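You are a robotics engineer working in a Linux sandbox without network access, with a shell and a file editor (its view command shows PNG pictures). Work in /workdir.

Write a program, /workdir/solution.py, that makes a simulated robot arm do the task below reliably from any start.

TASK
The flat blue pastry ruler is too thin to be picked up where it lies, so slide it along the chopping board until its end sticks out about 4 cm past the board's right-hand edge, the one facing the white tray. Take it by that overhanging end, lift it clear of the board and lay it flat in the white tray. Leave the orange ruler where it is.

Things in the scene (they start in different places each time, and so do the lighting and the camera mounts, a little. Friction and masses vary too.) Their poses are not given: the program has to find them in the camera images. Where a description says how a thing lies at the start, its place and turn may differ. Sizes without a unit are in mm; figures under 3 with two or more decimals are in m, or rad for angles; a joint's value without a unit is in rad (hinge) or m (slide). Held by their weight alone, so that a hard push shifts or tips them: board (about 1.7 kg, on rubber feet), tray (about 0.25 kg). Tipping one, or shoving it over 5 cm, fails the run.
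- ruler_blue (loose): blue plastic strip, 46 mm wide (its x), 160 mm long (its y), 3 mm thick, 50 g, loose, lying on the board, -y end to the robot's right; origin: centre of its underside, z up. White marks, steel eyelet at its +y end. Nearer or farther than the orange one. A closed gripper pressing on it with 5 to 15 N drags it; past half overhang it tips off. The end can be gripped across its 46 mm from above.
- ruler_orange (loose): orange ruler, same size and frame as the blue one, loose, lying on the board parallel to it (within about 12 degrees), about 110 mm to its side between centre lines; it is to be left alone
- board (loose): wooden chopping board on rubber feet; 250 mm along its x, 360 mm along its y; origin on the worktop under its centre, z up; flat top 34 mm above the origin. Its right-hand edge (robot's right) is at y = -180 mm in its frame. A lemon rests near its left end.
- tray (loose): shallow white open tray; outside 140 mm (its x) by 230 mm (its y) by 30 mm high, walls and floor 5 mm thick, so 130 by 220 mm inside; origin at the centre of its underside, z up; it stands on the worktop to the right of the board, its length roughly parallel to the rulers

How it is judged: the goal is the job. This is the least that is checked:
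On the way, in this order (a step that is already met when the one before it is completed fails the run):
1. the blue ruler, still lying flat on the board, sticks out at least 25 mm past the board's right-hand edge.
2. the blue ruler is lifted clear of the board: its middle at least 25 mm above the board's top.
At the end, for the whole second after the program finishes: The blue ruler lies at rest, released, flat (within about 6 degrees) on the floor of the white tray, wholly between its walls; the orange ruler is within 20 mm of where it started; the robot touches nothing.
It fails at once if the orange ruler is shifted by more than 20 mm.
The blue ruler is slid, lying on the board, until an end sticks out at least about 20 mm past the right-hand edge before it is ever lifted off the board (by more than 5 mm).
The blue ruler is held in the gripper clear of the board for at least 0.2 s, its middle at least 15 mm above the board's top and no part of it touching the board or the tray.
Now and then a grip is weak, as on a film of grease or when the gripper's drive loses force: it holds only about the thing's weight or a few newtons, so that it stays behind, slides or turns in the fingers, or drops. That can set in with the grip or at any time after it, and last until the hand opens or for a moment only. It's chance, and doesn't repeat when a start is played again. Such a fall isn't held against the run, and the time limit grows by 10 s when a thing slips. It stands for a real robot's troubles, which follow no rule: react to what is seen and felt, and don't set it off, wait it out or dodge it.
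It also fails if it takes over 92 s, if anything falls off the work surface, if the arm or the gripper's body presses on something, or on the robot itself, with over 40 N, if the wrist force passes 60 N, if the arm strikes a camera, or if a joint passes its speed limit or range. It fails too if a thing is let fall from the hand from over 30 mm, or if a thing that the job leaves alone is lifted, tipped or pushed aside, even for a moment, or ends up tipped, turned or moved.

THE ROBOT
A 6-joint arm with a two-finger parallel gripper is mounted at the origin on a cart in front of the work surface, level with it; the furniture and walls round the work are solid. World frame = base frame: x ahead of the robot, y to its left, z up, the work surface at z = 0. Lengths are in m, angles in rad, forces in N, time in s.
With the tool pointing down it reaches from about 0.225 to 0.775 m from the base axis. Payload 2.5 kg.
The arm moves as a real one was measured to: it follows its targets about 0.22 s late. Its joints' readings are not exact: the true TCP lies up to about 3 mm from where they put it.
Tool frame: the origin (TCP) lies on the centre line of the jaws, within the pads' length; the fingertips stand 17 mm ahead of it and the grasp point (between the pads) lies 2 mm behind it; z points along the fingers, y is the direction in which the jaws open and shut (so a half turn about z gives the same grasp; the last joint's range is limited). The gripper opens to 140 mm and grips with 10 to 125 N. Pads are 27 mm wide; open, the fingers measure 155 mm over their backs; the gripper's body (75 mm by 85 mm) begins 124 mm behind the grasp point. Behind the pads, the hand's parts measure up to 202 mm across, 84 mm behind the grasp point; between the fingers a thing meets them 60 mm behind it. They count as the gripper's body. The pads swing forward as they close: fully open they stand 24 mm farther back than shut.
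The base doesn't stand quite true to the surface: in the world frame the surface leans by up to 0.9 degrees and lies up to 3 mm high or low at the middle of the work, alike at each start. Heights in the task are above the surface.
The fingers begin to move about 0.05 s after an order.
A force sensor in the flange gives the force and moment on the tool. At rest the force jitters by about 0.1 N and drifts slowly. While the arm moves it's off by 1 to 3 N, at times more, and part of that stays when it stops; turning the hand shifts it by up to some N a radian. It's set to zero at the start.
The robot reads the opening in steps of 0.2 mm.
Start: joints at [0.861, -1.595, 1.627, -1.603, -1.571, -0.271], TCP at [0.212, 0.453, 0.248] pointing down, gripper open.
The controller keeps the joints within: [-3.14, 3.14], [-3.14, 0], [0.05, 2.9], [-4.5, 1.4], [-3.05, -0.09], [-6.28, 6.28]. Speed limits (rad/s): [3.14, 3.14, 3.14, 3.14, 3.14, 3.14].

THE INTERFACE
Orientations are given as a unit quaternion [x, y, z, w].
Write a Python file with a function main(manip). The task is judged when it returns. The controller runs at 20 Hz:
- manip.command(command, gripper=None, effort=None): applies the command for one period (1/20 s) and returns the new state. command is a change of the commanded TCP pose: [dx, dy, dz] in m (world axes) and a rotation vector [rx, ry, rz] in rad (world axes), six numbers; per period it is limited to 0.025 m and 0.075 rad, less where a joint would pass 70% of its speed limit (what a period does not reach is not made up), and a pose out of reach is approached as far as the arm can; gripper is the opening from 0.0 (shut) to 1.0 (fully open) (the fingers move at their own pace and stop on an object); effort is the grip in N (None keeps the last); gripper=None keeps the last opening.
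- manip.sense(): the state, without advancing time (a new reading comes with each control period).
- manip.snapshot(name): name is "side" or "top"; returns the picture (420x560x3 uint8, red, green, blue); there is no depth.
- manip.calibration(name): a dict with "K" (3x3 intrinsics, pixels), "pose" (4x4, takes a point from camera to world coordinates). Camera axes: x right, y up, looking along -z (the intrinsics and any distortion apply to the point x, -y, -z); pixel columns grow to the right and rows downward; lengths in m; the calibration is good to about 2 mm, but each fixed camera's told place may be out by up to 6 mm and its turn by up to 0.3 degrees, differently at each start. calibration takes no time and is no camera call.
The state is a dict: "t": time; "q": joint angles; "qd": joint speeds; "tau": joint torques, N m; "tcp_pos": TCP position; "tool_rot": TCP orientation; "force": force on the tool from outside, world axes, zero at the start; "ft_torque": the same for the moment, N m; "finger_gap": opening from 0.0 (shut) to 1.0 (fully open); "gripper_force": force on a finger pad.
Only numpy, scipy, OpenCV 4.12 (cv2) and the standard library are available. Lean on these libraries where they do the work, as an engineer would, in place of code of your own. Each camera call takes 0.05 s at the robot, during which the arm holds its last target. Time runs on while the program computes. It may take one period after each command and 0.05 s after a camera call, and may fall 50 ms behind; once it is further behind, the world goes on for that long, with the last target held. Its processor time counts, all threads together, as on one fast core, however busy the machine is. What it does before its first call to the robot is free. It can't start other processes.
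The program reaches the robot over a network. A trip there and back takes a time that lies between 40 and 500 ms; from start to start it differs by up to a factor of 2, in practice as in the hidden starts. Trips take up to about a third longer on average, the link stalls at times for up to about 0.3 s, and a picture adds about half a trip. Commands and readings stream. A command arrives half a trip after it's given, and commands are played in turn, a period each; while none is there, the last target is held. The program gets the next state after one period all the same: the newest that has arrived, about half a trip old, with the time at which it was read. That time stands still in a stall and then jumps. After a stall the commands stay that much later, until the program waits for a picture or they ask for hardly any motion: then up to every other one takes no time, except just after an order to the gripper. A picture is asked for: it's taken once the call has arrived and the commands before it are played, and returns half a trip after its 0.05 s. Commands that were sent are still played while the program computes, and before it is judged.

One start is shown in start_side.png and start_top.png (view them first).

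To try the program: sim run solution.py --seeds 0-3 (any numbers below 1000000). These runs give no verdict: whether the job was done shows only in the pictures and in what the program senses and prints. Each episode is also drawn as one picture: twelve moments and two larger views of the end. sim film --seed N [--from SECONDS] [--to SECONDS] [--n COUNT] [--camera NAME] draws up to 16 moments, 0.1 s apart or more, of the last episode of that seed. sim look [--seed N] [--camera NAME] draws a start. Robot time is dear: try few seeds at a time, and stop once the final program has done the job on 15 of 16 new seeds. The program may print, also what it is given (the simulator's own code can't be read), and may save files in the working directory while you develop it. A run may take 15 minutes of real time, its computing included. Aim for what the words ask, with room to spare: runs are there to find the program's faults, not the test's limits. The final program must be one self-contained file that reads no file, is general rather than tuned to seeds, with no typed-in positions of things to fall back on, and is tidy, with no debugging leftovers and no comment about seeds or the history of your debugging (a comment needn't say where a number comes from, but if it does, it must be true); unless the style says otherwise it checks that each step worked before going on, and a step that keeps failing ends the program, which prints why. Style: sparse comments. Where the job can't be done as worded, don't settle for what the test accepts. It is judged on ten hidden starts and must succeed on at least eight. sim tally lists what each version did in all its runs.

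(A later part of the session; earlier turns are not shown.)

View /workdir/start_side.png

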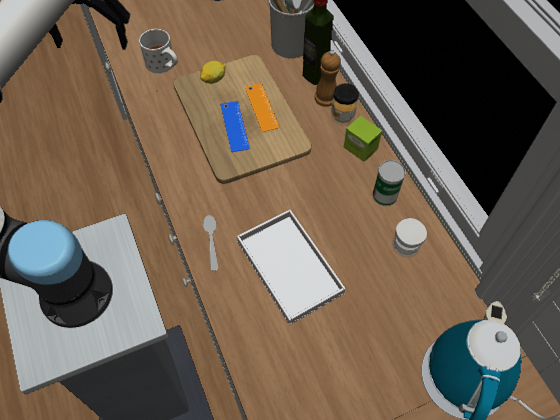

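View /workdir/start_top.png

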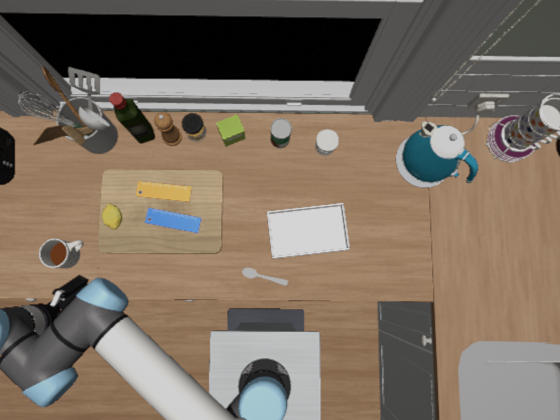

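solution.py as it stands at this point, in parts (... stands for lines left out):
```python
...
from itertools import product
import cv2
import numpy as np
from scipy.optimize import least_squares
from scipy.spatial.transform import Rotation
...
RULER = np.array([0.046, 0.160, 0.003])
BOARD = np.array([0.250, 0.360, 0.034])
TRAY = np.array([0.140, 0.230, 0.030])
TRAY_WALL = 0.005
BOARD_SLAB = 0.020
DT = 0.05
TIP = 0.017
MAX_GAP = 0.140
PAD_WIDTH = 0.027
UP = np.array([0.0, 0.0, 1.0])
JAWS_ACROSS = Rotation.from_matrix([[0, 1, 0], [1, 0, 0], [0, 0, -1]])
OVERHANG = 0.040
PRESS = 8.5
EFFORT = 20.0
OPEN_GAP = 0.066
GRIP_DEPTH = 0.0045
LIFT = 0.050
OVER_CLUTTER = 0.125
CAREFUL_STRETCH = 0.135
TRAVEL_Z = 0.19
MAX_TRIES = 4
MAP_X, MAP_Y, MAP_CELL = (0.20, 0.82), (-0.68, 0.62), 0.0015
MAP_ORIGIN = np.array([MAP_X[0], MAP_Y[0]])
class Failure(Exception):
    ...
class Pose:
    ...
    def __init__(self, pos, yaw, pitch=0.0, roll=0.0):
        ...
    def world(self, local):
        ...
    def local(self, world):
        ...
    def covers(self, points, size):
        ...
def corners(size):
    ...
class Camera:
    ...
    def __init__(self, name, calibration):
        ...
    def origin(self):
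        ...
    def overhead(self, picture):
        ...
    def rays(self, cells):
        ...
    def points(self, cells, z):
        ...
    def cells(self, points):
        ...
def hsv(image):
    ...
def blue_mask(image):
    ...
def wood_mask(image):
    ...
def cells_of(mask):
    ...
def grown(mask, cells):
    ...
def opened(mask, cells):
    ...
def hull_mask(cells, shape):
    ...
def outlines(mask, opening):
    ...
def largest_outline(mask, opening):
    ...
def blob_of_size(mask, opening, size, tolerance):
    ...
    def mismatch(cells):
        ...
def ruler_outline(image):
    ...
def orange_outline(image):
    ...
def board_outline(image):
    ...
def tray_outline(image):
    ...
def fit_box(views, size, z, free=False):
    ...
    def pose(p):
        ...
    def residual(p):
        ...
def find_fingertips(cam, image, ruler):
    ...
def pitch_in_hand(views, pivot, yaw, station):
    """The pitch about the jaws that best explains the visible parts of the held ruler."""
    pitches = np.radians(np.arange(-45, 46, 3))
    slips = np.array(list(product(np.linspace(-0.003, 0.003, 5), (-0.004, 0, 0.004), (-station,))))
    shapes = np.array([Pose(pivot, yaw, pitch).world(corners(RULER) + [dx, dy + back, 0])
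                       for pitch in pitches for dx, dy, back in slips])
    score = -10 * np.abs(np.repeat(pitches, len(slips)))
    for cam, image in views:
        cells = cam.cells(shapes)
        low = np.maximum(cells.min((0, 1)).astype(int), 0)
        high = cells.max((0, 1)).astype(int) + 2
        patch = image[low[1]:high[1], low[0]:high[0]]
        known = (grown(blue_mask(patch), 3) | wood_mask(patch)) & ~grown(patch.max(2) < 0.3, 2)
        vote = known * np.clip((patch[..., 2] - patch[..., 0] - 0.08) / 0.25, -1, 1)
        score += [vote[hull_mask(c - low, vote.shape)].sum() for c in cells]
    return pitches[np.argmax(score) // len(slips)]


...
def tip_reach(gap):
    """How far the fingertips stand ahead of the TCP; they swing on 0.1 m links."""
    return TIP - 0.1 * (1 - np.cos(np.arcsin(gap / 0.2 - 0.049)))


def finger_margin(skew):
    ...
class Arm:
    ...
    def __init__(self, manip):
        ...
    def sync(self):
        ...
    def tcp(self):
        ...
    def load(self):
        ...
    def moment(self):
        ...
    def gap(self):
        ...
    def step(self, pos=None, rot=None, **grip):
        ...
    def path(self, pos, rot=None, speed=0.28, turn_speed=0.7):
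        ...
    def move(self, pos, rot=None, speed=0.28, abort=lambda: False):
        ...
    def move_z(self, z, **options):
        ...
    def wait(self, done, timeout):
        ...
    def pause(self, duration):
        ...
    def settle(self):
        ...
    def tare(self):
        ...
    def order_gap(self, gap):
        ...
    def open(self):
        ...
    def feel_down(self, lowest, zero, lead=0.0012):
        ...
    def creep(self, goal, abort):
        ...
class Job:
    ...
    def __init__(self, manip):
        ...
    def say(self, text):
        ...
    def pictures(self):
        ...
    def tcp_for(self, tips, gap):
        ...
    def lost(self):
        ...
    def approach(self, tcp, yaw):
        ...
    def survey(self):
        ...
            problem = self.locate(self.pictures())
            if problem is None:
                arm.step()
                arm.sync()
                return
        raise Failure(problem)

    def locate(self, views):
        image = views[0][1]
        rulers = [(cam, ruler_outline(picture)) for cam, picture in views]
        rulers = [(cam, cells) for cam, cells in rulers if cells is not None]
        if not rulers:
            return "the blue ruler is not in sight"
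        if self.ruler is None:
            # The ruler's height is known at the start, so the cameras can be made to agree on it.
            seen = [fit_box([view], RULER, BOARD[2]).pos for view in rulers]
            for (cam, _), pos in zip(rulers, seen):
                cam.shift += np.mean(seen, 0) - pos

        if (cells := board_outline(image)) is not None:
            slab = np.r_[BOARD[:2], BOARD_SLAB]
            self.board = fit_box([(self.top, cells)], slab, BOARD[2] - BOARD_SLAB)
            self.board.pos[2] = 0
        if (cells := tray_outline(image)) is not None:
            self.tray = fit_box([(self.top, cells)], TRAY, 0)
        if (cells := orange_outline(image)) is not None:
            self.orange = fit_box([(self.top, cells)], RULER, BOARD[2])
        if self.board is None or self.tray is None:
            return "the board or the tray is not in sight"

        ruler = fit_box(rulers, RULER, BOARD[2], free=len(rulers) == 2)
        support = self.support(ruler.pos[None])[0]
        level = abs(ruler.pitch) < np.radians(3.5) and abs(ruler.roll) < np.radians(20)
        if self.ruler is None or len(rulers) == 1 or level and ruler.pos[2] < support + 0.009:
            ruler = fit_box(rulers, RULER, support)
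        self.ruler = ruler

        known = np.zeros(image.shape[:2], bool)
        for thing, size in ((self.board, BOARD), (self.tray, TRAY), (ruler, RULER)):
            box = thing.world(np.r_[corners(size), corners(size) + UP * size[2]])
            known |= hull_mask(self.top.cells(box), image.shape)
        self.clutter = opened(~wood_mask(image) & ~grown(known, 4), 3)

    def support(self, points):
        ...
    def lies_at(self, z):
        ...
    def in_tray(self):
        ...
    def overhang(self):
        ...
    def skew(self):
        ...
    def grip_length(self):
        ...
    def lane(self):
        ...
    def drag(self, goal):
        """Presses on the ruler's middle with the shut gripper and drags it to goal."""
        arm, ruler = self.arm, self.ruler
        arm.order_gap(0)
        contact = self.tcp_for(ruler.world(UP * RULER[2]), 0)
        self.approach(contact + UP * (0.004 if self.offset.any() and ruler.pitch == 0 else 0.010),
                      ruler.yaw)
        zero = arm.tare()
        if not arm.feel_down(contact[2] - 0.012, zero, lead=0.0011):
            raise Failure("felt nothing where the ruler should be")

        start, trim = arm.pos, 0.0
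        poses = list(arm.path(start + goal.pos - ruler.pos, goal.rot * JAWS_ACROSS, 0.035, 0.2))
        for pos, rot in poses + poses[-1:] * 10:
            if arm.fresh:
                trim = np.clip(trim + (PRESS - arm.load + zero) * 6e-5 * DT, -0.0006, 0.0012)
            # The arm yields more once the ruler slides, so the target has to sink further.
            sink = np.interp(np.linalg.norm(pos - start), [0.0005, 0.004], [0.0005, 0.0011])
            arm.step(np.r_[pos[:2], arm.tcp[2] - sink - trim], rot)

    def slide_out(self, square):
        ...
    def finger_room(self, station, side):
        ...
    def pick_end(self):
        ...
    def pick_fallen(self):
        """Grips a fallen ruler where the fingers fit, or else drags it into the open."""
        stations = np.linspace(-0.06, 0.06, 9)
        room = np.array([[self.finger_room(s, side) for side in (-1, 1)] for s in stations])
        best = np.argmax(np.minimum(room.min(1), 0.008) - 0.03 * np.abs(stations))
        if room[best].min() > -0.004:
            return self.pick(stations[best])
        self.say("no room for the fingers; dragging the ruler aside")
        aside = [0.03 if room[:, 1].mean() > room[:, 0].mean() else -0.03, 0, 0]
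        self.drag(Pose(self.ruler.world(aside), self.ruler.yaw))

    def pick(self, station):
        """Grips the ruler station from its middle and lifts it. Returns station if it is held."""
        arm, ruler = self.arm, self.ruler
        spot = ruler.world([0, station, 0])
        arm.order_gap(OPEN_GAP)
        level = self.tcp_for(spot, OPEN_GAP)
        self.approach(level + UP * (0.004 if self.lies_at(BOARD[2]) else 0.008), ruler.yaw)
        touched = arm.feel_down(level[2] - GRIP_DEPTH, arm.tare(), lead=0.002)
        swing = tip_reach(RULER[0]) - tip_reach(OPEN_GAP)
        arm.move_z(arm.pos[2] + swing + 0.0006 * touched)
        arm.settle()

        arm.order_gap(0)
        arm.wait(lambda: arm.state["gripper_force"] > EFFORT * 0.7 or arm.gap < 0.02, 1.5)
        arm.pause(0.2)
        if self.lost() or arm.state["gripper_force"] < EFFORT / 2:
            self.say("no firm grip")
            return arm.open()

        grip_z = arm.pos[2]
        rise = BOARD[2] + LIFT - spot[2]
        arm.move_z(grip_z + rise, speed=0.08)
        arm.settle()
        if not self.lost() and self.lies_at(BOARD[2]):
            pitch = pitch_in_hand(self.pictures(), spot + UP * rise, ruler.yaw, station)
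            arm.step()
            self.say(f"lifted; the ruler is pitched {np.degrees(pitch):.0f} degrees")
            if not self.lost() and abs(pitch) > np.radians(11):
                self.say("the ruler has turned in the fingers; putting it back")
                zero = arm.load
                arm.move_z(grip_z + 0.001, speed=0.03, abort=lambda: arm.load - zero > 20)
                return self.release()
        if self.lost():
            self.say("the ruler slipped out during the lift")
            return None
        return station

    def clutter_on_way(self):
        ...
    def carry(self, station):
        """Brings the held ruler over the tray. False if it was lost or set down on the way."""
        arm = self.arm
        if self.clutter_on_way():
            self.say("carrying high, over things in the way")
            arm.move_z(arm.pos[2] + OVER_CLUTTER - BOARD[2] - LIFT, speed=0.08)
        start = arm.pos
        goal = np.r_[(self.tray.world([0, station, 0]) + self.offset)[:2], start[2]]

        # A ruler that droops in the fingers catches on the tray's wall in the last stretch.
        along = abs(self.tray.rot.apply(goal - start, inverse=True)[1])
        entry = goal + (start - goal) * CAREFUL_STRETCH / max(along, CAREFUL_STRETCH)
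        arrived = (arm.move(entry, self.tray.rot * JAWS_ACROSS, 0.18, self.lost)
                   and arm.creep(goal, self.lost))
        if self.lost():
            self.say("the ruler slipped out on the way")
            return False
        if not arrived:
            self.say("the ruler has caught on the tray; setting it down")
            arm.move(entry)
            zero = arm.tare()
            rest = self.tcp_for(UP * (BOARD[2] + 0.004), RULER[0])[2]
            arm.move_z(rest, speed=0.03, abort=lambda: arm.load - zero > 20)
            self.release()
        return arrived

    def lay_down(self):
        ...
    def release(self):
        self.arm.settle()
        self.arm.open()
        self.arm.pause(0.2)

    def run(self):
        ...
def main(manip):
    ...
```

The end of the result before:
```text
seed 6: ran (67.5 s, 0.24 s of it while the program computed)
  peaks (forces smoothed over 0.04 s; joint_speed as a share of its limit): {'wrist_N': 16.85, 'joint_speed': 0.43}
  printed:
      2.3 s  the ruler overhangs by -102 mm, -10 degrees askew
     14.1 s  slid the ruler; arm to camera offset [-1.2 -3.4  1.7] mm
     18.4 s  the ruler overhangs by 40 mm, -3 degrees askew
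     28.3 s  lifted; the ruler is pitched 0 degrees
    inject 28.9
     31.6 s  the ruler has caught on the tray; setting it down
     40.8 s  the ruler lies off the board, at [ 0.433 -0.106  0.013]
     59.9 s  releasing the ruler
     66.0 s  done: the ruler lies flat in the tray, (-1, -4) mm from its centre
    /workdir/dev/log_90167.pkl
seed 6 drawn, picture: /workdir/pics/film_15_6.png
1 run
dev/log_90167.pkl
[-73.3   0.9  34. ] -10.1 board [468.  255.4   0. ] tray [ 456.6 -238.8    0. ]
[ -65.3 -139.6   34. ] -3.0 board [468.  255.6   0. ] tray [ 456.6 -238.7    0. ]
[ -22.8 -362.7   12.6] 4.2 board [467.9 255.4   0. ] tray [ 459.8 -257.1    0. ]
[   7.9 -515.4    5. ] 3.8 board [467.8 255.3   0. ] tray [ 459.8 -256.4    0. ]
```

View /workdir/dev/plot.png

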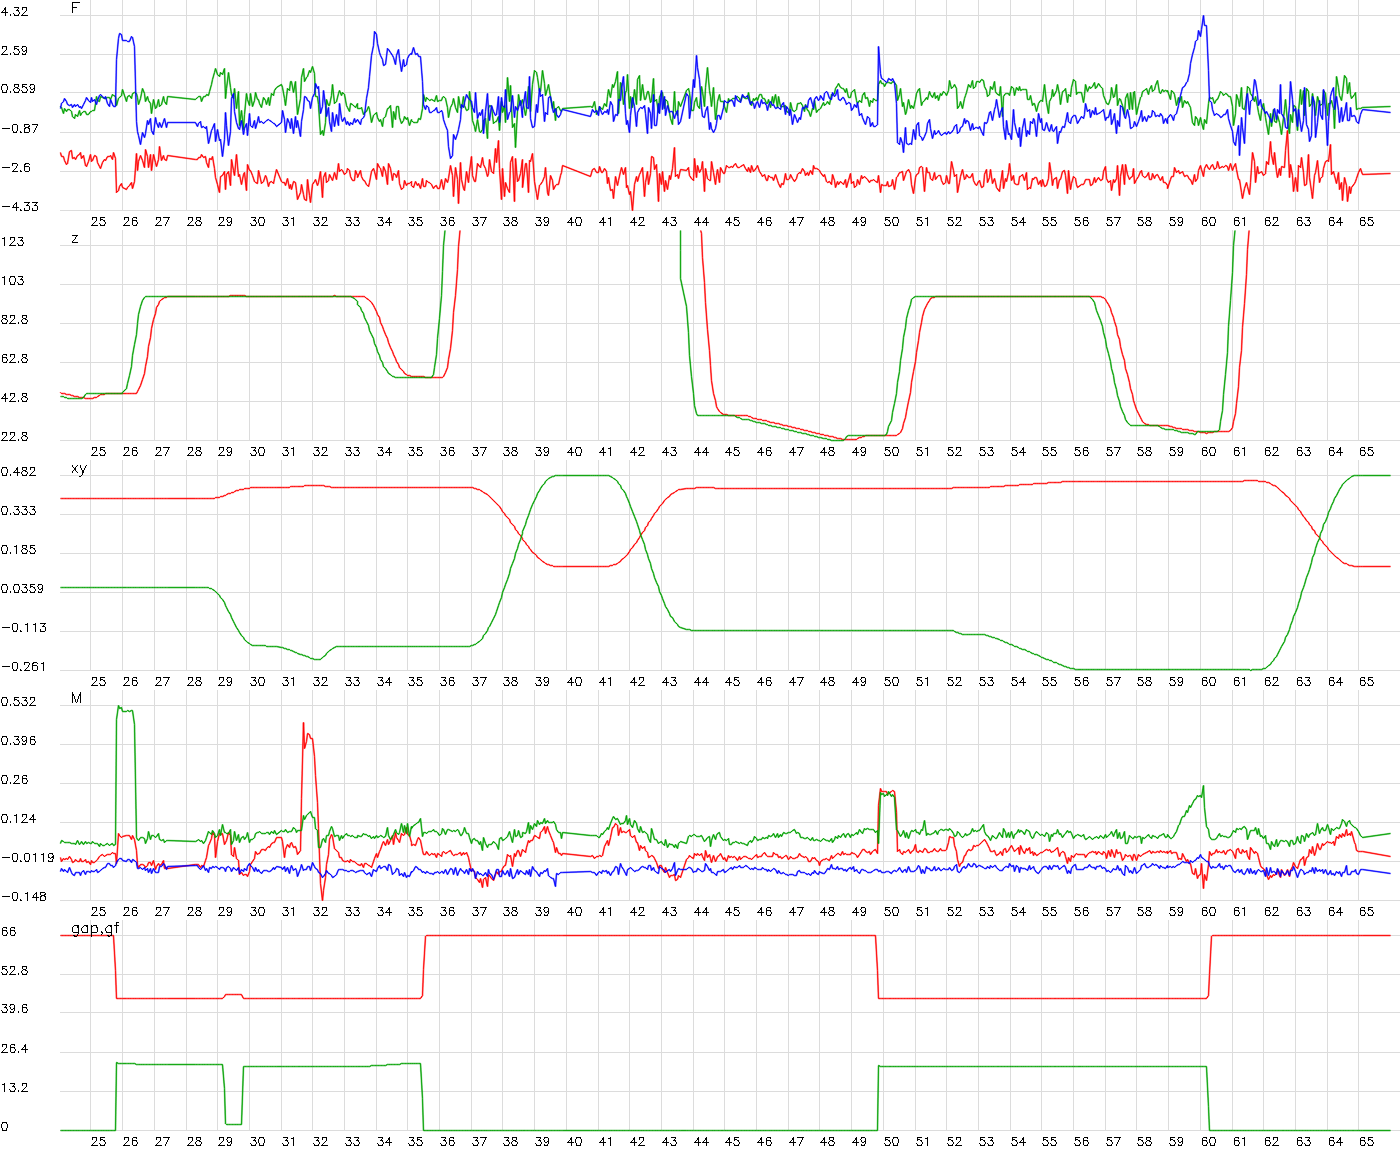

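```bash
cd /workdir; python3 - <<'E'
s=open("solution.py").read()
def rep(a,b):
    global s
    assert s.count(a)==1,a
    s=s.replace(a,b)
rep("they swing on 0.1 m links.","they swing back on an arc as they open.")
rep('''    slips = np.array(list(product(np.linspace(-0.003, 0.003, 5), (-0.004, 0, 0.004), (-station,))))
    shapes = np.array([Pose(pivot, yaw, pitch).world(corners(RULER) + [dx, dy + back, 0])
                       for pitch in pitches for dx, dy, back in slips])''','''    slips = list(product(np.linspace(-0.003, 0.003, 5), (-0.004, 0, 0.004)))
    shapes = np.array([Pose(pivot, yaw, pitch).world(corners(RULER) + [dx, dy - station, 0])
                       for pitch in pitches for dx, dy in slips])''')
rep('''            return arm.open()
''','''            arm.open()
            return None
''')
rep('''                return self.release()
''','''                self.release()
                return None
''')
rep('''        self.drag(Pose(self.ruler.world(aside), self.ruler.yaw))
''','''        self.drag(Pose(self.ruler.world(aside), self.ruler.yaw))
        return None
''')
rep('''"""Grips the ruler station from its middle and lifts it. Returns station if it is held."""''','''"""Grips the ruler at y = station in its frame and lifts it. Returns station if held."""''')
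rep('''        self.approach(contact + UP * (0.004 if self.offset.any() and ruler.pitch == 0 else 0.010),
                      ruler.yaw)''','''        height_known = self.offset.any() and self.lies_at(BOARD[2])
        self.approach(contact + UP * (0.004 if height_known else 0.010), ruler.yaw)''')
rep('''            if not self.lost() and abs(pitch)''','''            if not self.lost() and abs(pitch)''')
rep("    def locate(self, views):\n",'''    def locate(self, views):
        """Updates the poses from the two views. Returns what went wrong, if anything."""
''')
open("solution.py","w").write(s)
E
sed -n '/^class Job/,$p' solution.py; awk 'length>102' solution.py; sim run solution.py --seeds 100-107
```

```text
class Job:
    """Poses are in the cameras' frame, worktop at z = 0; offset takes them to the arm's."""

    def __init__(self, manip):
        self.manip = manip
        self.arm = Arm(manip)
        self.top, self.side = (Camera(name, manip.calibration(name)) for name in ("top", "side"))
        self.lookout = Rotation.from_rotvec(0.17 * UP).apply(self.arm.pos)
        self.offset = np.zeros(3)
        self.board = self.tray = self.ruler = self.orange = self.clutter = None

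    def say(self, text):
        print(f"{self.arm.state['t']:5.1f} s  {text}")

    def pictures(self):
        raw = [(cam, self.manip.snapshot(cam.name)) for cam in (self.top, self.side)]
        return [(cam, cam.overhead(picture)) for cam, picture in raw]

    def tcp_for(self, tips, gap):
        return tips + self.offset + UP * tip_reach(gap)

    def lost(self):
        return abs(self.arm.gap - RULER[0]) > 0.012

    def approach(self, tcp, yaw):
        self.arm.move(np.r_[tcp[:2], TRAVEL_Z], Rotation.from_rotvec(yaw * UP) * JAWS_ACROSS)
        self.arm.move(tcp)

    def survey(self):
        """Takes the arm out of view and finds the ruler, the board, the tray and the clutter."""
        arm = self.arm
        if arm.pos[2] < TRAVEL_Z:
            arm.move_z(TRAVEL_Z)
        arm.move(self.lookout)
        arm.settle()
        for _ in range(3):
            problem = self.locate(self.pictures())
            if problem is None:
                arm.step()
                arm.sync()
                return
        raise Failure(problem)

    def locate(self, views):
        """Updates the poses from the two views. Returns what went wrong, if anything."""
        image = views[0][1]
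        rulers = [(cam, ruler_outline(picture)) for cam, picture in views]
        rulers = [(cam, cells) for cam, cells in rulers if cells is not None]
        if not rulers:
            return "the blue ruler is not in sight"
        if self.ruler is None:
            # The ruler's height is known at the start, so the cameras can be made to agree on it.
            seen = [fit_box([view], RULER, BOARD[2]).pos for view in rulers]
            for (cam, _), pos in zip(rulers, seen):
                cam.shift += np.mean(seen, 0) - pos

        if (cells := board_outline(image)) is not None:
            slab = np.r_[BOARD[:2], BOARD_SLAB]
            self.board = fit_box([(self.top, cells)], slab, BOARD[2] - BOARD_SLAB)
            self.board.pos[2] = 0
        if (cells := tray_outline(image)) is not None:
            self.tray = fit_box([(self.top, cells)], TRAY, 0)
        if (cells := orange_outline(image)) is not None:
            self.orange = fit_box([(self.top, cells)], RULER, BOARD[2])
        if self.board is None or self.tray is None:
            return "the board or the tray is not in sight"

        ruler = fit_box(rulers, RULER, BOARD[2], free=len(rulers) == 2)
        support = self.support(ruler.pos[None])[0]
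        level = abs(ruler.pitch) < np.radians(3.5) and abs(ruler.roll) < np.radians(20)
        if self.ruler is None or len(rulers) == 1 or level and ruler.pos[2] < support + 0.009:
            ruler = fit_box(rulers, RULER, support)
        self.ruler = ruler

        known = np.zeros(image.shape[:2], bool)
        for thing, size in ((self.board, BOARD), (self.tray, TRAY), (ruler, RULER)):
            box = thing.world(np.r_[corners(size), corners(size) + UP * size[2]])
            known |= hull_mask(self.top.cells(box), image.shape)
        self.clutter = opened(~wood_mask(image) & ~grown(known, 4), 3)

    def support(self, points):
        """The height of the board, tray or worktop under each point."""
        return np.select([self.board.covers(points, BOARD),
                          self.tray.covers(points, TRAY - 2 * TRAY_WALL),
                          self.tray.covers(points, TRAY)], [BOARD[2], TRAY_WALL, TRAY[2]], 0.0)

    def lies_at(self, z):
        return self.ruler.pos[2] == z and self.ruler.pitch == 0

    def in_tray(self):
        outline = self.ruler.world(corners(RULER))
        return self.lies_at(TRAY_WALL) and self.tray.covers(outline, TRAY - TRAY_WALL).all()

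    def overhang(self):
        return -BOARD[1] / 2 - self.board.local(self.ruler.world([0, -RULER[1] / 2, 0]))[1]

    def skew(self):
        return self.ruler.yaw - self.board.yaw

    def grip_length(self):
        """How far in from the overhanging end the pads can reach without meeting the board."""
        return (self.overhang() - finger_margin(self.skew())) / np.cos(self.skew())

    def lane(self):
        """The board x to slide to: in from the board's side, but clear of the orange ruler."""
        x = self.board.local(self.ruler.pos)[0]
        if self.orange is None:
            return x
        blue, orange = (self.board.local(r.world(corners(RULER)))[:, 0]
                        for r in (self.ruler, self.orange))
        away = np.sign(x - orange.mean())
        spare = (away * blue).min() - (away * orange).max() - 0.018
        inward = np.clip(x, -0.065, 0.065) - x
        return x + away * np.clip(away * inward, min(-spare, 0.01), None)

    def drag(self, goal):
        """Presses on the ruler's middle with the shut gripper and drags it to goal."""
        arm, ruler = self.arm, self.ruler
        arm.order_gap(0)
        contact = self.tcp_for(ruler.world(UP * RULER[2]), 0)
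        height_known = self.offset.any() and self.lies_at(BOARD[2])
        self.approach(contact + UP * (0.004 if height_known else 0.010), ruler.yaw)
        zero = arm.tare()
        if not arm.feel_down(contact[2] - 0.012, zero, lead=0.0011):
            raise Failure("felt nothing where the ruler should be")

        start, trim = arm.pos, 0.0
        poses = list(arm.path(start + goal.pos - ruler.pos, goal.rot * JAWS_ACROSS, 0.035, 0.2))
        for pos, rot in poses + poses[-1:] * 10:
            if arm.fresh:
                trim = np.clip(trim + (PRESS - arm.load + zero) * 6e-5 * DT, -0.0006, 0.0012)
            # The arm yields more once the ruler slides, so the target has to sink further.
            sink = np.interp(np.linalg.norm(pos - start), [0.0005, 0.004], [0.0005, 0.0011])
            arm.step(np.r_[pos[:2], arm.tcp[2] - sink - trim], rot)

    def slide_out(self, square):
        """Slides the ruler over the edge, if square turning it on the way (it may not follow)."""
        arm, board = self.arm, self.board
        skew = 0.0 if square else self.skew()
        overhang = max(OVERHANG, finger_margin(skew) + (PAD_WIDTH + 0.002) * np.cos(skew))
        inside = max(RULER[1] / 2 * np.cos(skew) - overhang, 0.020)
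        goal = Pose(board.world([self.lane(), inside - BOARD[1] / 2, BOARD[2]]), board.yaw + skew)
        self.drag(goal)

        # Fingertips on the ruler tie the cameras' frame to the arm's.
        tips = find_fingertips(self.side, self.side.overhead(self.manip.snapshot("side")), goal)
        arm.step()
        if tips is not None:
            self.offset[:2] = (arm.tcp - tips)[:2]
        self.offset[2] = arm.tcp[2] - tip_reach(0) - BOARD[2] - RULER[2]
        self.say(f"slid the ruler; arm to camera offset {np.round(self.offset * 1000, 1)} mm")
        arm.move_z(arm.pos[2] + 0.004, speed=0.02)

    def finger_room(self, station, side):
        """Free height under the ruler where one finger closes in on it."""
        ruler = self.ruler
        across = side * np.linspace(RULER[0] / 2 + 0.002, OPEN_GAP / 2 + 0.011, 8)
        along = np.linspace(-1, 1, 12) * (PAD_WIDTH / 2 + 0.004)
        spot = Pose(ruler.world([0, station, 0]), ruler.yaw)
        points = spot.world(np.array(list(product(across, along, [0]))))
        col, row = np.clip(self.top.cells(points), 0, np.array(self.clutter.shape[::-1]) - 1).T
        if self.clutter[row.astype(int), col.astype(int)].any():
            return -1.0
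        return spot.pos[2] - self.support(points).max()

    def pick_end(self):
        from_end = np.clip(self.grip_length() - PAD_WIDTH / 2, 0.012, 0.018)
        return self.pick(from_end - RULER[1] / 2)

    def pick_fallen(self):
        """Grips a fallen ruler where the fingers fit, or else drags it into the open."""
        stations = np.linspace(-0.06, 0.06, 9)
        room = np.array([[self.finger_room(s, side) for side in (-1, 1)] for s in stations])
        best = np.argmax(np.minimum(room.min(1), 0.008) - 0.03 * np.abs(stations))
        if room[best].min() > -0.004:
            return self.pick(stations[best])
        self.say("no room for the fingers; dragging the ruler aside")
        aside = [0.03 if room[:, 1].mean() > room[:, 0].mean() else -0.03, 0, 0]
        self.drag(Pose(self.ruler.world(aside), self.ruler.yaw))
        return None

    def pick(self, station):
        """Grips the ruler at y = station in its frame and lifts it. Returns station if held."""
        arm, ruler = self.arm, self.ruler
        spot = ruler.world([0, station, 0])
        arm.order_gap(OPEN_GAP)
        level = self.tcp_for(spot, OPEN_GAP)
        self.approach(level + UP * (0.004 if self.lies_at(BOARD[2]) else 0.008), ruler.yaw)
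        touched = arm.feel_down(level[2] - GRIP_DEPTH, arm.tare(), lead=0.002)
        swing = tip_reach(RULER[0]) - tip_reach(OPEN_GAP)
        arm.move_z(arm.pos[2] + swing + 0.0006 * touched)
        arm.settle()

        arm.order_gap(0)
        arm.wait(lambda: arm.state["gripper_force"] > EFFORT * 0.7 or arm.gap < 0.02, 1.5)
        arm.pause(0.2)
        if self.lost() or arm.state["gripper_force"] < EFFORT / 2:
            self.say("no firm grip")
            arm.open()
            return None

        grip_z = arm.pos[2]
        rise = BOARD[2] + LIFT - spot[2]
        arm.move_z(grip_z + rise, speed=0.08)
        arm.settle()
        if not self.lost() and self.lies_at(BOARD[2]):
            pitch = pitch_in_hand(self.pictures(), spot + UP * rise, ruler.yaw, station)
            arm.step()
            self.say(f"lifted; the ruler is pitched {np.degrees(pitch):.0f} degrees")
            if not self.lost() and abs(pitch) > np.radians(11):
                self.say("the ruler has turned in the fingers; putting it back")
                zero = arm.load
                arm.move_z(grip_z + 0.001, speed=0.03, abort=lambda: arm.load - zero > 20)
                self.release()
                return None
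        if self.lost():
            self.say("the ruler slipped out during the lift")
            return None
        return station

    def clutter_on_way(self):
        reach = corners(RULER + [0.07, 0.03, 0])
        swept = self.top.cells(np.r_[self.ruler.world(reach), self.tray.world(reach)])
        bulky = opened(self.clutter, 27) > 0
        return bulky[hull_mask(swept, bulky.shape)].any()

    def carry(self, station):
        """Brings the held ruler over the tray. False if it was lost or set down on the way."""
        arm = self.arm
        if self.clutter_on_way():
            self.say("carrying high, over things in the way")
            arm.move_z(arm.pos[2] + OVER_CLUTTER - BOARD[2] - LIFT, speed=0.08)
        start = arm.pos
        goal = np.r_[(self.tray.world([0, station, 0]) + self.offset)[:2], start[2]]

        # A ruler that droops in the fingers catches on the tray's wall in the last stretch.
        along = abs(self.tray.rot.apply(goal - start, inverse=True)[1])
        entry = goal + (start - goal) * CAREFUL_STRETCH / max(along, CAREFUL_STRETCH)
        arrived = (arm.move(entry, self.tray.rot * JAWS_ACROSS, 0.18, self.lost)
                   and arm.creep(goal, self.lost))
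        if self.lost():
            self.say("the ruler slipped out on the way")
            return False
        if not arrived:
            self.say("the ruler has caught on the tray; setting it down")
            arm.move(entry)
            zero = arm.tare()
            rest = self.tcp_for(UP * (BOARD[2] + 0.004), RULER[0])[2]
            arm.move_z(rest, speed=0.03, abort=lambda: arm.load - zero > 20)
            self.release()
        return arrived

    def lay_down(self):
        arm = self.arm
        floor = self.tcp_for(UP * TRAY_WALL, RULER[0])[2]
        zero = arm.tare()
        if arm.move_z(floor + 0.008, speed=0.05, abort=lambda: self.lost() or arm.load - zero > 20):
            if not arm.feel_down(floor - 0.014, arm.tare(), lead=0.0017):
                raise Failure("felt nothing where the tray's floor should be")
        self.say("the ruler slipped out over the tray" if self.lost() else "releasing the ruler")
        self.release()

    def release(self):
        self.arm.settle()
        self.arm.open()
        self.arm.pause(0.2)

    def run(self):
        self.arm.order_gap(0)
        self.survey()
        if not self.lies_at(BOARD[2]):
            raise Failure("the blue ruler does not lie on the board")
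        slides = picks = 0
        while not self.in_tray():
            on_board = self.lies_at(BOARD[2])
            self.say(f"the ruler overhangs by {self.overhang() * 1000:.0f} mm, "
                     f"{np.degrees(self.skew()):.0f} degrees askew" if on_board
                     else f"the ruler lies off the board, at {np.round(self.ruler.pos, 3)}")
            ready = self.overhang() > OVERHANG - 0.006 and (slides > 1 or self.grip_length() > 0.024)
            if on_board and not (slides and ready):
                if (slides := slides + 1) > MAX_TRIES:
                    raise Failure("the ruler does not slide to the board's edge")
                self.slide_out(square=slides == 1 or abs(self.skew()) > np.radians(35))
            else:
                if (picks := picks + 1) > MAX_TRIES:
                    raise Failure("could not bring the ruler into the tray")
                station = self.pick_end() if on_board else self.pick_fallen()
                if station is not None and self.carry(station):
                    self.lay_down()
            self.survey()
        x, y, _ = self.tray.local(self.ruler.pos) * 1000
        self.say(f"done: the ruler lies flat in the tray, ({x:.0f}, {y:.0f}) mm from its centre")


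def main(manip):
    job = Job(manip)
    try:
        job.run()
    except Failure as failure:
        job.say(f"gave up: {failure}")
seed 100: ran (51.13 s, 0.05 s of it while the program computed)
  peaks (forces smoothed over 0.04 s; joint_speed as a share of its limit): {'wrist_N': 14.31, 'joint_speed': 0.44}
  printed:
      2.3 s  the ruler overhangs by -168 mm, 14 degrees askew
     16.4 s  slid the ruler; arm to camera offset [3.6 5.2 1.4] mm
     21.1 s  the ruler overhangs by 38 mm, 8 degrees askew
     31.4 s  lifted; the ruler is pitched 0 degrees
     43.1 s  releasing the ruler
     49.6 s  done: the ruler lies flat in the tray, (-1, 2) mm from its centre
seed 101: ran (51.44 s)
  peaks (forces smoothed over 0.04 s; joint_speed as a share of its limit): {'wrist_N': 16.3, 'joint_speed': 0.53}
  printed:
      2.4 s  the ruler overhangs by -64 mm, 1 degrees askew
     14.7 s  slid the ruler; arm to camera offset [2.6 1.3 1.4] mm
     19.7 s  the ruler overhangs by 39 mm, 0 degrees askew
     30.6 s  lifted; the ruler is pitched 0 degrees
     43.1 s  releasing the ruler
     49.9 s  done: the ruler lies flat in the tray, (-0, 1) mm from its centre
seed 102: ran (46.2 s)
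  peaks (forces smoothed over 0.04 s; joint_speed as a share of its limit): {'wrist_N': 13.76, 'joint_speed': 0.55}
  printed:
      1.9 s  the ruler overhangs by -72 mm, -7 degrees askew
     12.8 s  slid the ruler; arm to camera offset [-1.9  2.2  2. ] mm
     17.3 s  the ruler overhangs by 40 mm, -0 degrees askew
     26.6 s  lifted; the ruler is pitched 0 degrees
     38.5 s  releasing the ruler
     44.7 s  done: the ruler lies flat in the tray, (-1, 4) mm from its centre
seed 103: ran (52.28 s, 0.06 s of it while the program computed)
  peaks (forces smoothed over 0.04 s; joint_speed as a share of its limit): {'wrist_N': 16.74, 'joint_speed': 0.49}
  printed:
      2.5 s  the ruler overhangs by -148 mm, 6 degrees askew
     16.1 s  slid the ruler; arm to camera offset [ 4.2 -9.6  1.8] mm
     21.0 s  the ruler overhangs by 40 mm, 0 degrees askew
     31.6 s  lifted; the ruler is pitched 0 degrees
     44.1 s  releasing the ruler
     50.7 s  done: the ruler lies flat in the tray, (-0, -2) mm from its centre
seed 104: ran (51.07 s, 0.05 s of it while the program computed)
  peaks (forces smoothed over 0.04 s; joint_speed as a share of its limit): {'wrist_N': 17.89, 'joint_speed': 0.44}
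  printed:
      2.5 s  the ruler overhangs by -66 mm, 3 degrees askew
     14.9 s  slid the ruler; arm to camera offset [ 7.5 -1.7  1.1] mm
     19.9 s  the ruler overhangs by 36 mm, 10 degrees askew
     30.9 s  lifted; the ruler is pitched 0 degrees
     42.9 s  releasing the ruler
     49.5 s  done: the ruler lies flat in the tray, (-1, 1) mm from its centre
seed 105: ran (48.94 s)
  peaks (forces smoothed over 0.04 s; joint_speed as a share of its limit): {'wrist_N': 16.4, 'joint_speed': 0.39}
  printed:
      2.4 s  the ruler overhangs by -45 mm, 2 degrees askew
     13.9 s  slid the ruler; arm to camera offset [-2.7 -2.5  1.9] mm
     18.9 s  the ruler overhangs by 40 mm, -0 degrees askew
     29.7 s  lifted; the ruler is pitched 0 degrees
     41.1 s  releasing the ruler
     47.4 s  done: the ruler lies flat in the tray, (-2, 2) mm from its centre
seed 106: ran (47.13 s)
  peaks (forces smoothed over 0.04 s; joint_speed as a share of its limit): {'wrist_N': 19.16, 'joint_speed': 0.44}
  printed:
      2.1 s  the ruler overhangs by -90 mm, -18 degrees askew
     14.2 s  slid the ruler; arm to camera offset [0.7 2.7 1.5] mm
     18.8 s  the ruler overhangs by 37 mm, -7 degrees askew
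     28.8 s  lifted; the ruler is pitched 0 degrees
     39.6 s  releasing the ruler
     45.6 s  done: the ruler lies flat in the tray, (-1, 2) mm from its centre
seed 107: ran (45.98 s, 0.06 s of it while the program computed)
  peaks (forces smoothed over 0.04 s; joint_speed as a share of its limit): {'wrist_N': 18.15, 'joint_speed': 0.52}
  printed:
      2.0 s  the ruler overhangs by -63 mm, -4 degrees askew
     13.5 s  slid the ruler; arm to camera offset [4.9 2.  0.8] mm
     18.2 s  the ruler overhangs by 39 mm, 0 degrees askew
     27.8 s  lifted; the ruler is pitched 0 degrees
     38.3 s  releasing the ruler
     44.5 s  done: the ruler lies flat in the tray, (1, 2) mm from its centre
seed 100 drawn, picture: /workdir/pics/film_23_100.png
seed 101 drawn, picture: /workdir/pics/film_23_101.png
seed 102 drawn, picture: /workdir/pics/film_23_102.png
seed 103 drawn, picture: /workdir/pics/film_23_103.png
seed 104 drawn, picture: /workdir/pics/film_23_104.png
seed 105 drawn, picture: /workdir/pics/film_23_105.png
seed 106 drawn, picture: /workdir/pics/film_23_106.png
seed 107 drawn, picture: /workdir/pics/film_23_107.png
8 run
```

```bash
cd /workdir; sim run solution.py --seeds 108-115 | grep -v drawn; sim tally; python3 -c "
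import cv2,numpy as np,glob
I=[cv2.imread(sorted(glob.glob(f'pics/film_*_{s}.png'))[-1])[675+90:675+330,60:520] for s in range(100,116)]
cv2.imwrite('dev/m.png',np.vstack([np.hstack(I[i:i+4]) for i in range(0,16,4)]))"
```

View /workdir/dev/m.png

```text
seed 108: ran (51.61 s)
  peaks (forces smoothed over 0.04 s; joint_speed as a share of its limit): {'wrist_N': 16.08, 'joint_speed': 0.56}
  printed:
      2.1 s  the ruler overhangs by -102 mm, -2 degrees askew
     14.9 s  slid the ruler; arm to camera offset [-3.9  0.2  1.3] mm
     20.0 s  the ruler overhangs by 40 mm, -0 degrees askew
     30.4 s  lifted; the ruler is pitched 3 degrees
     30.4 s  carrying high, over things in the way
     43.7 s  releasing the ruler
     50.1 s  done: the ruler lies flat in the tray, (-2, 0) mm from its centre
seed 109: ran (49.38 s)
  peaks (forces smoothed over 0.04 s; joint_speed as a share of its limit): {'wrist_N': 19.5, 'joint_speed': 0.51}
  printed:
      2.2 s  the ruler overhangs by -81 mm, 12 degrees askew
     14.8 s  slid the ruler; arm to camera offset [1.4 1.4 0.6] mm
     19.7 s  the ruler overhangs by 39 mm, 2 degrees askew
     30.1 s  lifted; the ruler is pitched 0 degrees
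     41.2 s  releasing the ruler
     47.8 s  done: the ruler lies flat in the tray, (-1, 1) mm from its centre
seed 110: ran (62.11 s, 0.05 s of it while the program computed)
  peaks (forces smoothed over 0.04 s; joint_speed as a share of its limit): {'wrist_N': 16.2, 'joint_speed': 0.47}
  printed:
      2.3 s  the ruler overhangs by -70 mm, 10 degrees askew
     13.9 s  slid the ruler; arm to camera offset [5.  3.  1.7] mm
     18.5 s  the ruler overhangs by 36 mm, 11 degrees askew
     27.9 s  the ruler slipped out during the lift
     32.2 s  the ruler overhangs by 42 mm, 5 degrees askew
     42.5 s  lifted; the ruler is pitched 0 degrees
     54.1 s  releasing the ruler
     60.5 s  done: the ruler lies flat in the tray, (-1, 0) mm from its centre
seed 111: ran (42.96 s, 0.06 s of it while the program computed)
  peaks (forces smoothed over 0.04 s; joint_speed as a share of its limit): {'wrist_N': 16.85, 'joint_speed': 0.54}
  printed:
      2.0 s  the ruler overhangs by -27 mm, 18 degrees askew
     11.6 s  slid the ruler; arm to camera offset [-1.3  2.1  1.7] mm
     15.8 s  the ruler overhangs by 38 mm, 9 degrees askew
     24.9 s  lifted; the ruler is pitched 0 degrees
     35.5 s  releasing the ruler
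     41.5 s  done: the ruler lies flat in the tray, (-2, -0) mm from its centre
seed 112: ran (49.31 s, 0.05 s of it while the program computed)
  peaks (forces smoothed over 0.04 s; joint_speed as a share of its limit): {'wrist_N': 16.83, 'joint_speed': 0.46}
  printed:
      2.4 s  the ruler overhangs by -41 mm, 14 degrees askew
     13.7 s  slid the ruler; arm to camera offset [-2.2 -1.8  1.3] mm
     18.6 s  the ruler overhangs by 39 mm, 2 degrees askew
     29.1 s  lifted; the ruler is pitched 0 degrees
     41.1 s  releasing the ruler
     47.7 s  done: the ruler lies flat in the tray, (-1, 0) mm from its centre
seed 113: ran (45.13 s)
  peaks (forces smoothed over 0.04 s; joint_speed as a share of its limit): {'wrist_N': 14.73, 'joint_speed': 0.37}
  printed:
      1.9 s  the ruler overhangs by -56 mm, -11 degrees askew
     13.5 s  slid the ruler; arm to camera offset [-0.6 -2.9  0.8] mm
     18.2 s  the ruler overhangs by 40 mm, -0 degrees askew
     27.9 s  lifted; the ruler is pitched 0 degrees
     37.7 s  releasing the ruler
     43.7 s  done: the ruler lies flat in the tray, (-1, 1) mm from its centre
seed 114: ran (45.58 s, 0.05 s of it while the program computed)
  peaks (forces smoothed over 0.04 s; joint_speed as a share of its limit): {'wrist_N': 18.39, 'joint_speed': 0.48}
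  printed:
      2.1 s  the ruler overhangs by -82 mm, 2 degrees askew
     13.7 s  slid the ruler; arm to camera offset [4.9 1.6 1.1] mm
     18.1 s  the ruler overhangs by 40 mm, 1 degrees askew
     27.9 s  lifted; the ruler is pitched 0 degrees
     38.1 s  releasing the ruler
     44.1 s  done: the ruler lies flat in the tray, (-1, -0) mm from its centre
seed 115: ran (44.28 s, 0.05 s of it while the program computed)
  peaks (forces smoothed over 0.04 s; joint_speed as a share of its limit): {'wrist_N': 13.12, 'joint_speed': 0.39}
  printed:
      2.1 s  the ruler overhangs by -15 mm, 2 degrees askew
     11.7 s  slid the ruler; arm to camera offset [0.1 1.7 2.1] mm
     16.3 s  the ruler overhangs by 40 mm, 0 degrees askew
     25.9 s  lifted; the ruler is pitched 0 degrees
     36.7 s  releasing the ruler
     42.8 s  done: the ruler lies flat in the tray, (-1, 0) mm from its centre
8 run
version 1, dev/probe.py: 2 runs, on seeds 0-1; peak wrist force 0 N, highest fall 0 mm, largest shift of a thing to be left alone 0 mm
version 2, dev/run.py: 1 runs, on seeds 0; peak wrist force 19 N, highest fall 0 mm, largest shift of a thing to be left alone 0 mm
version 3, dev/run.py: 1 runs, on seeds 8; peak wrist force 20 N, highest fall 1 mm, largest shift of a thing to be left alone 0 mm
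version 4, dev/run.py: 4 runs, on seeds 0,3,7,10; peak wrist force 20 N, highest fall 1 mm, largest shift of a thing to be left alone 0 mm
version 5, dev/run.py: 1 runs, on seeds 7; peak wrist force 18 N, highest fall 1 mm, largest shift of a thing to be left alone 0 mm
version 6, dev/run.py: 2 runs, on seeds 1-2; peak wrist force 22 N, highest fall 53 mm, largest shift of a thing to be left alone 0 mm
version 7, dev/run.py: 1 runs, on seeds 4; peak wrist force 13 N, highest fall 35 mm, largest shift of a thing to be left alone 0 mm
version 8, dev/run.py: 1 runs, on seeds 6; peak wrist force 21 N, highest fall 2 mm, largest shift of a thing to be left alone 0 mm
version 9, dev/run.py: 1 runs, on seeds 6; peak wrist force 17 N, highest fall 5 mm, largest shift of a thing to be left alone 0 mm
version 10, dev/run.py: 1 runs, on seeds 6; peak wrist force 17 N, highest fall 9 mm, largest shift of a thing to be left alone 0 mm
version 11, solution.py as it stands: 16 runs, on seeds 100-115; peak wrist force 20 N, highest fall 5 mm, largest shift of a thing to be left alone 0 mm
```

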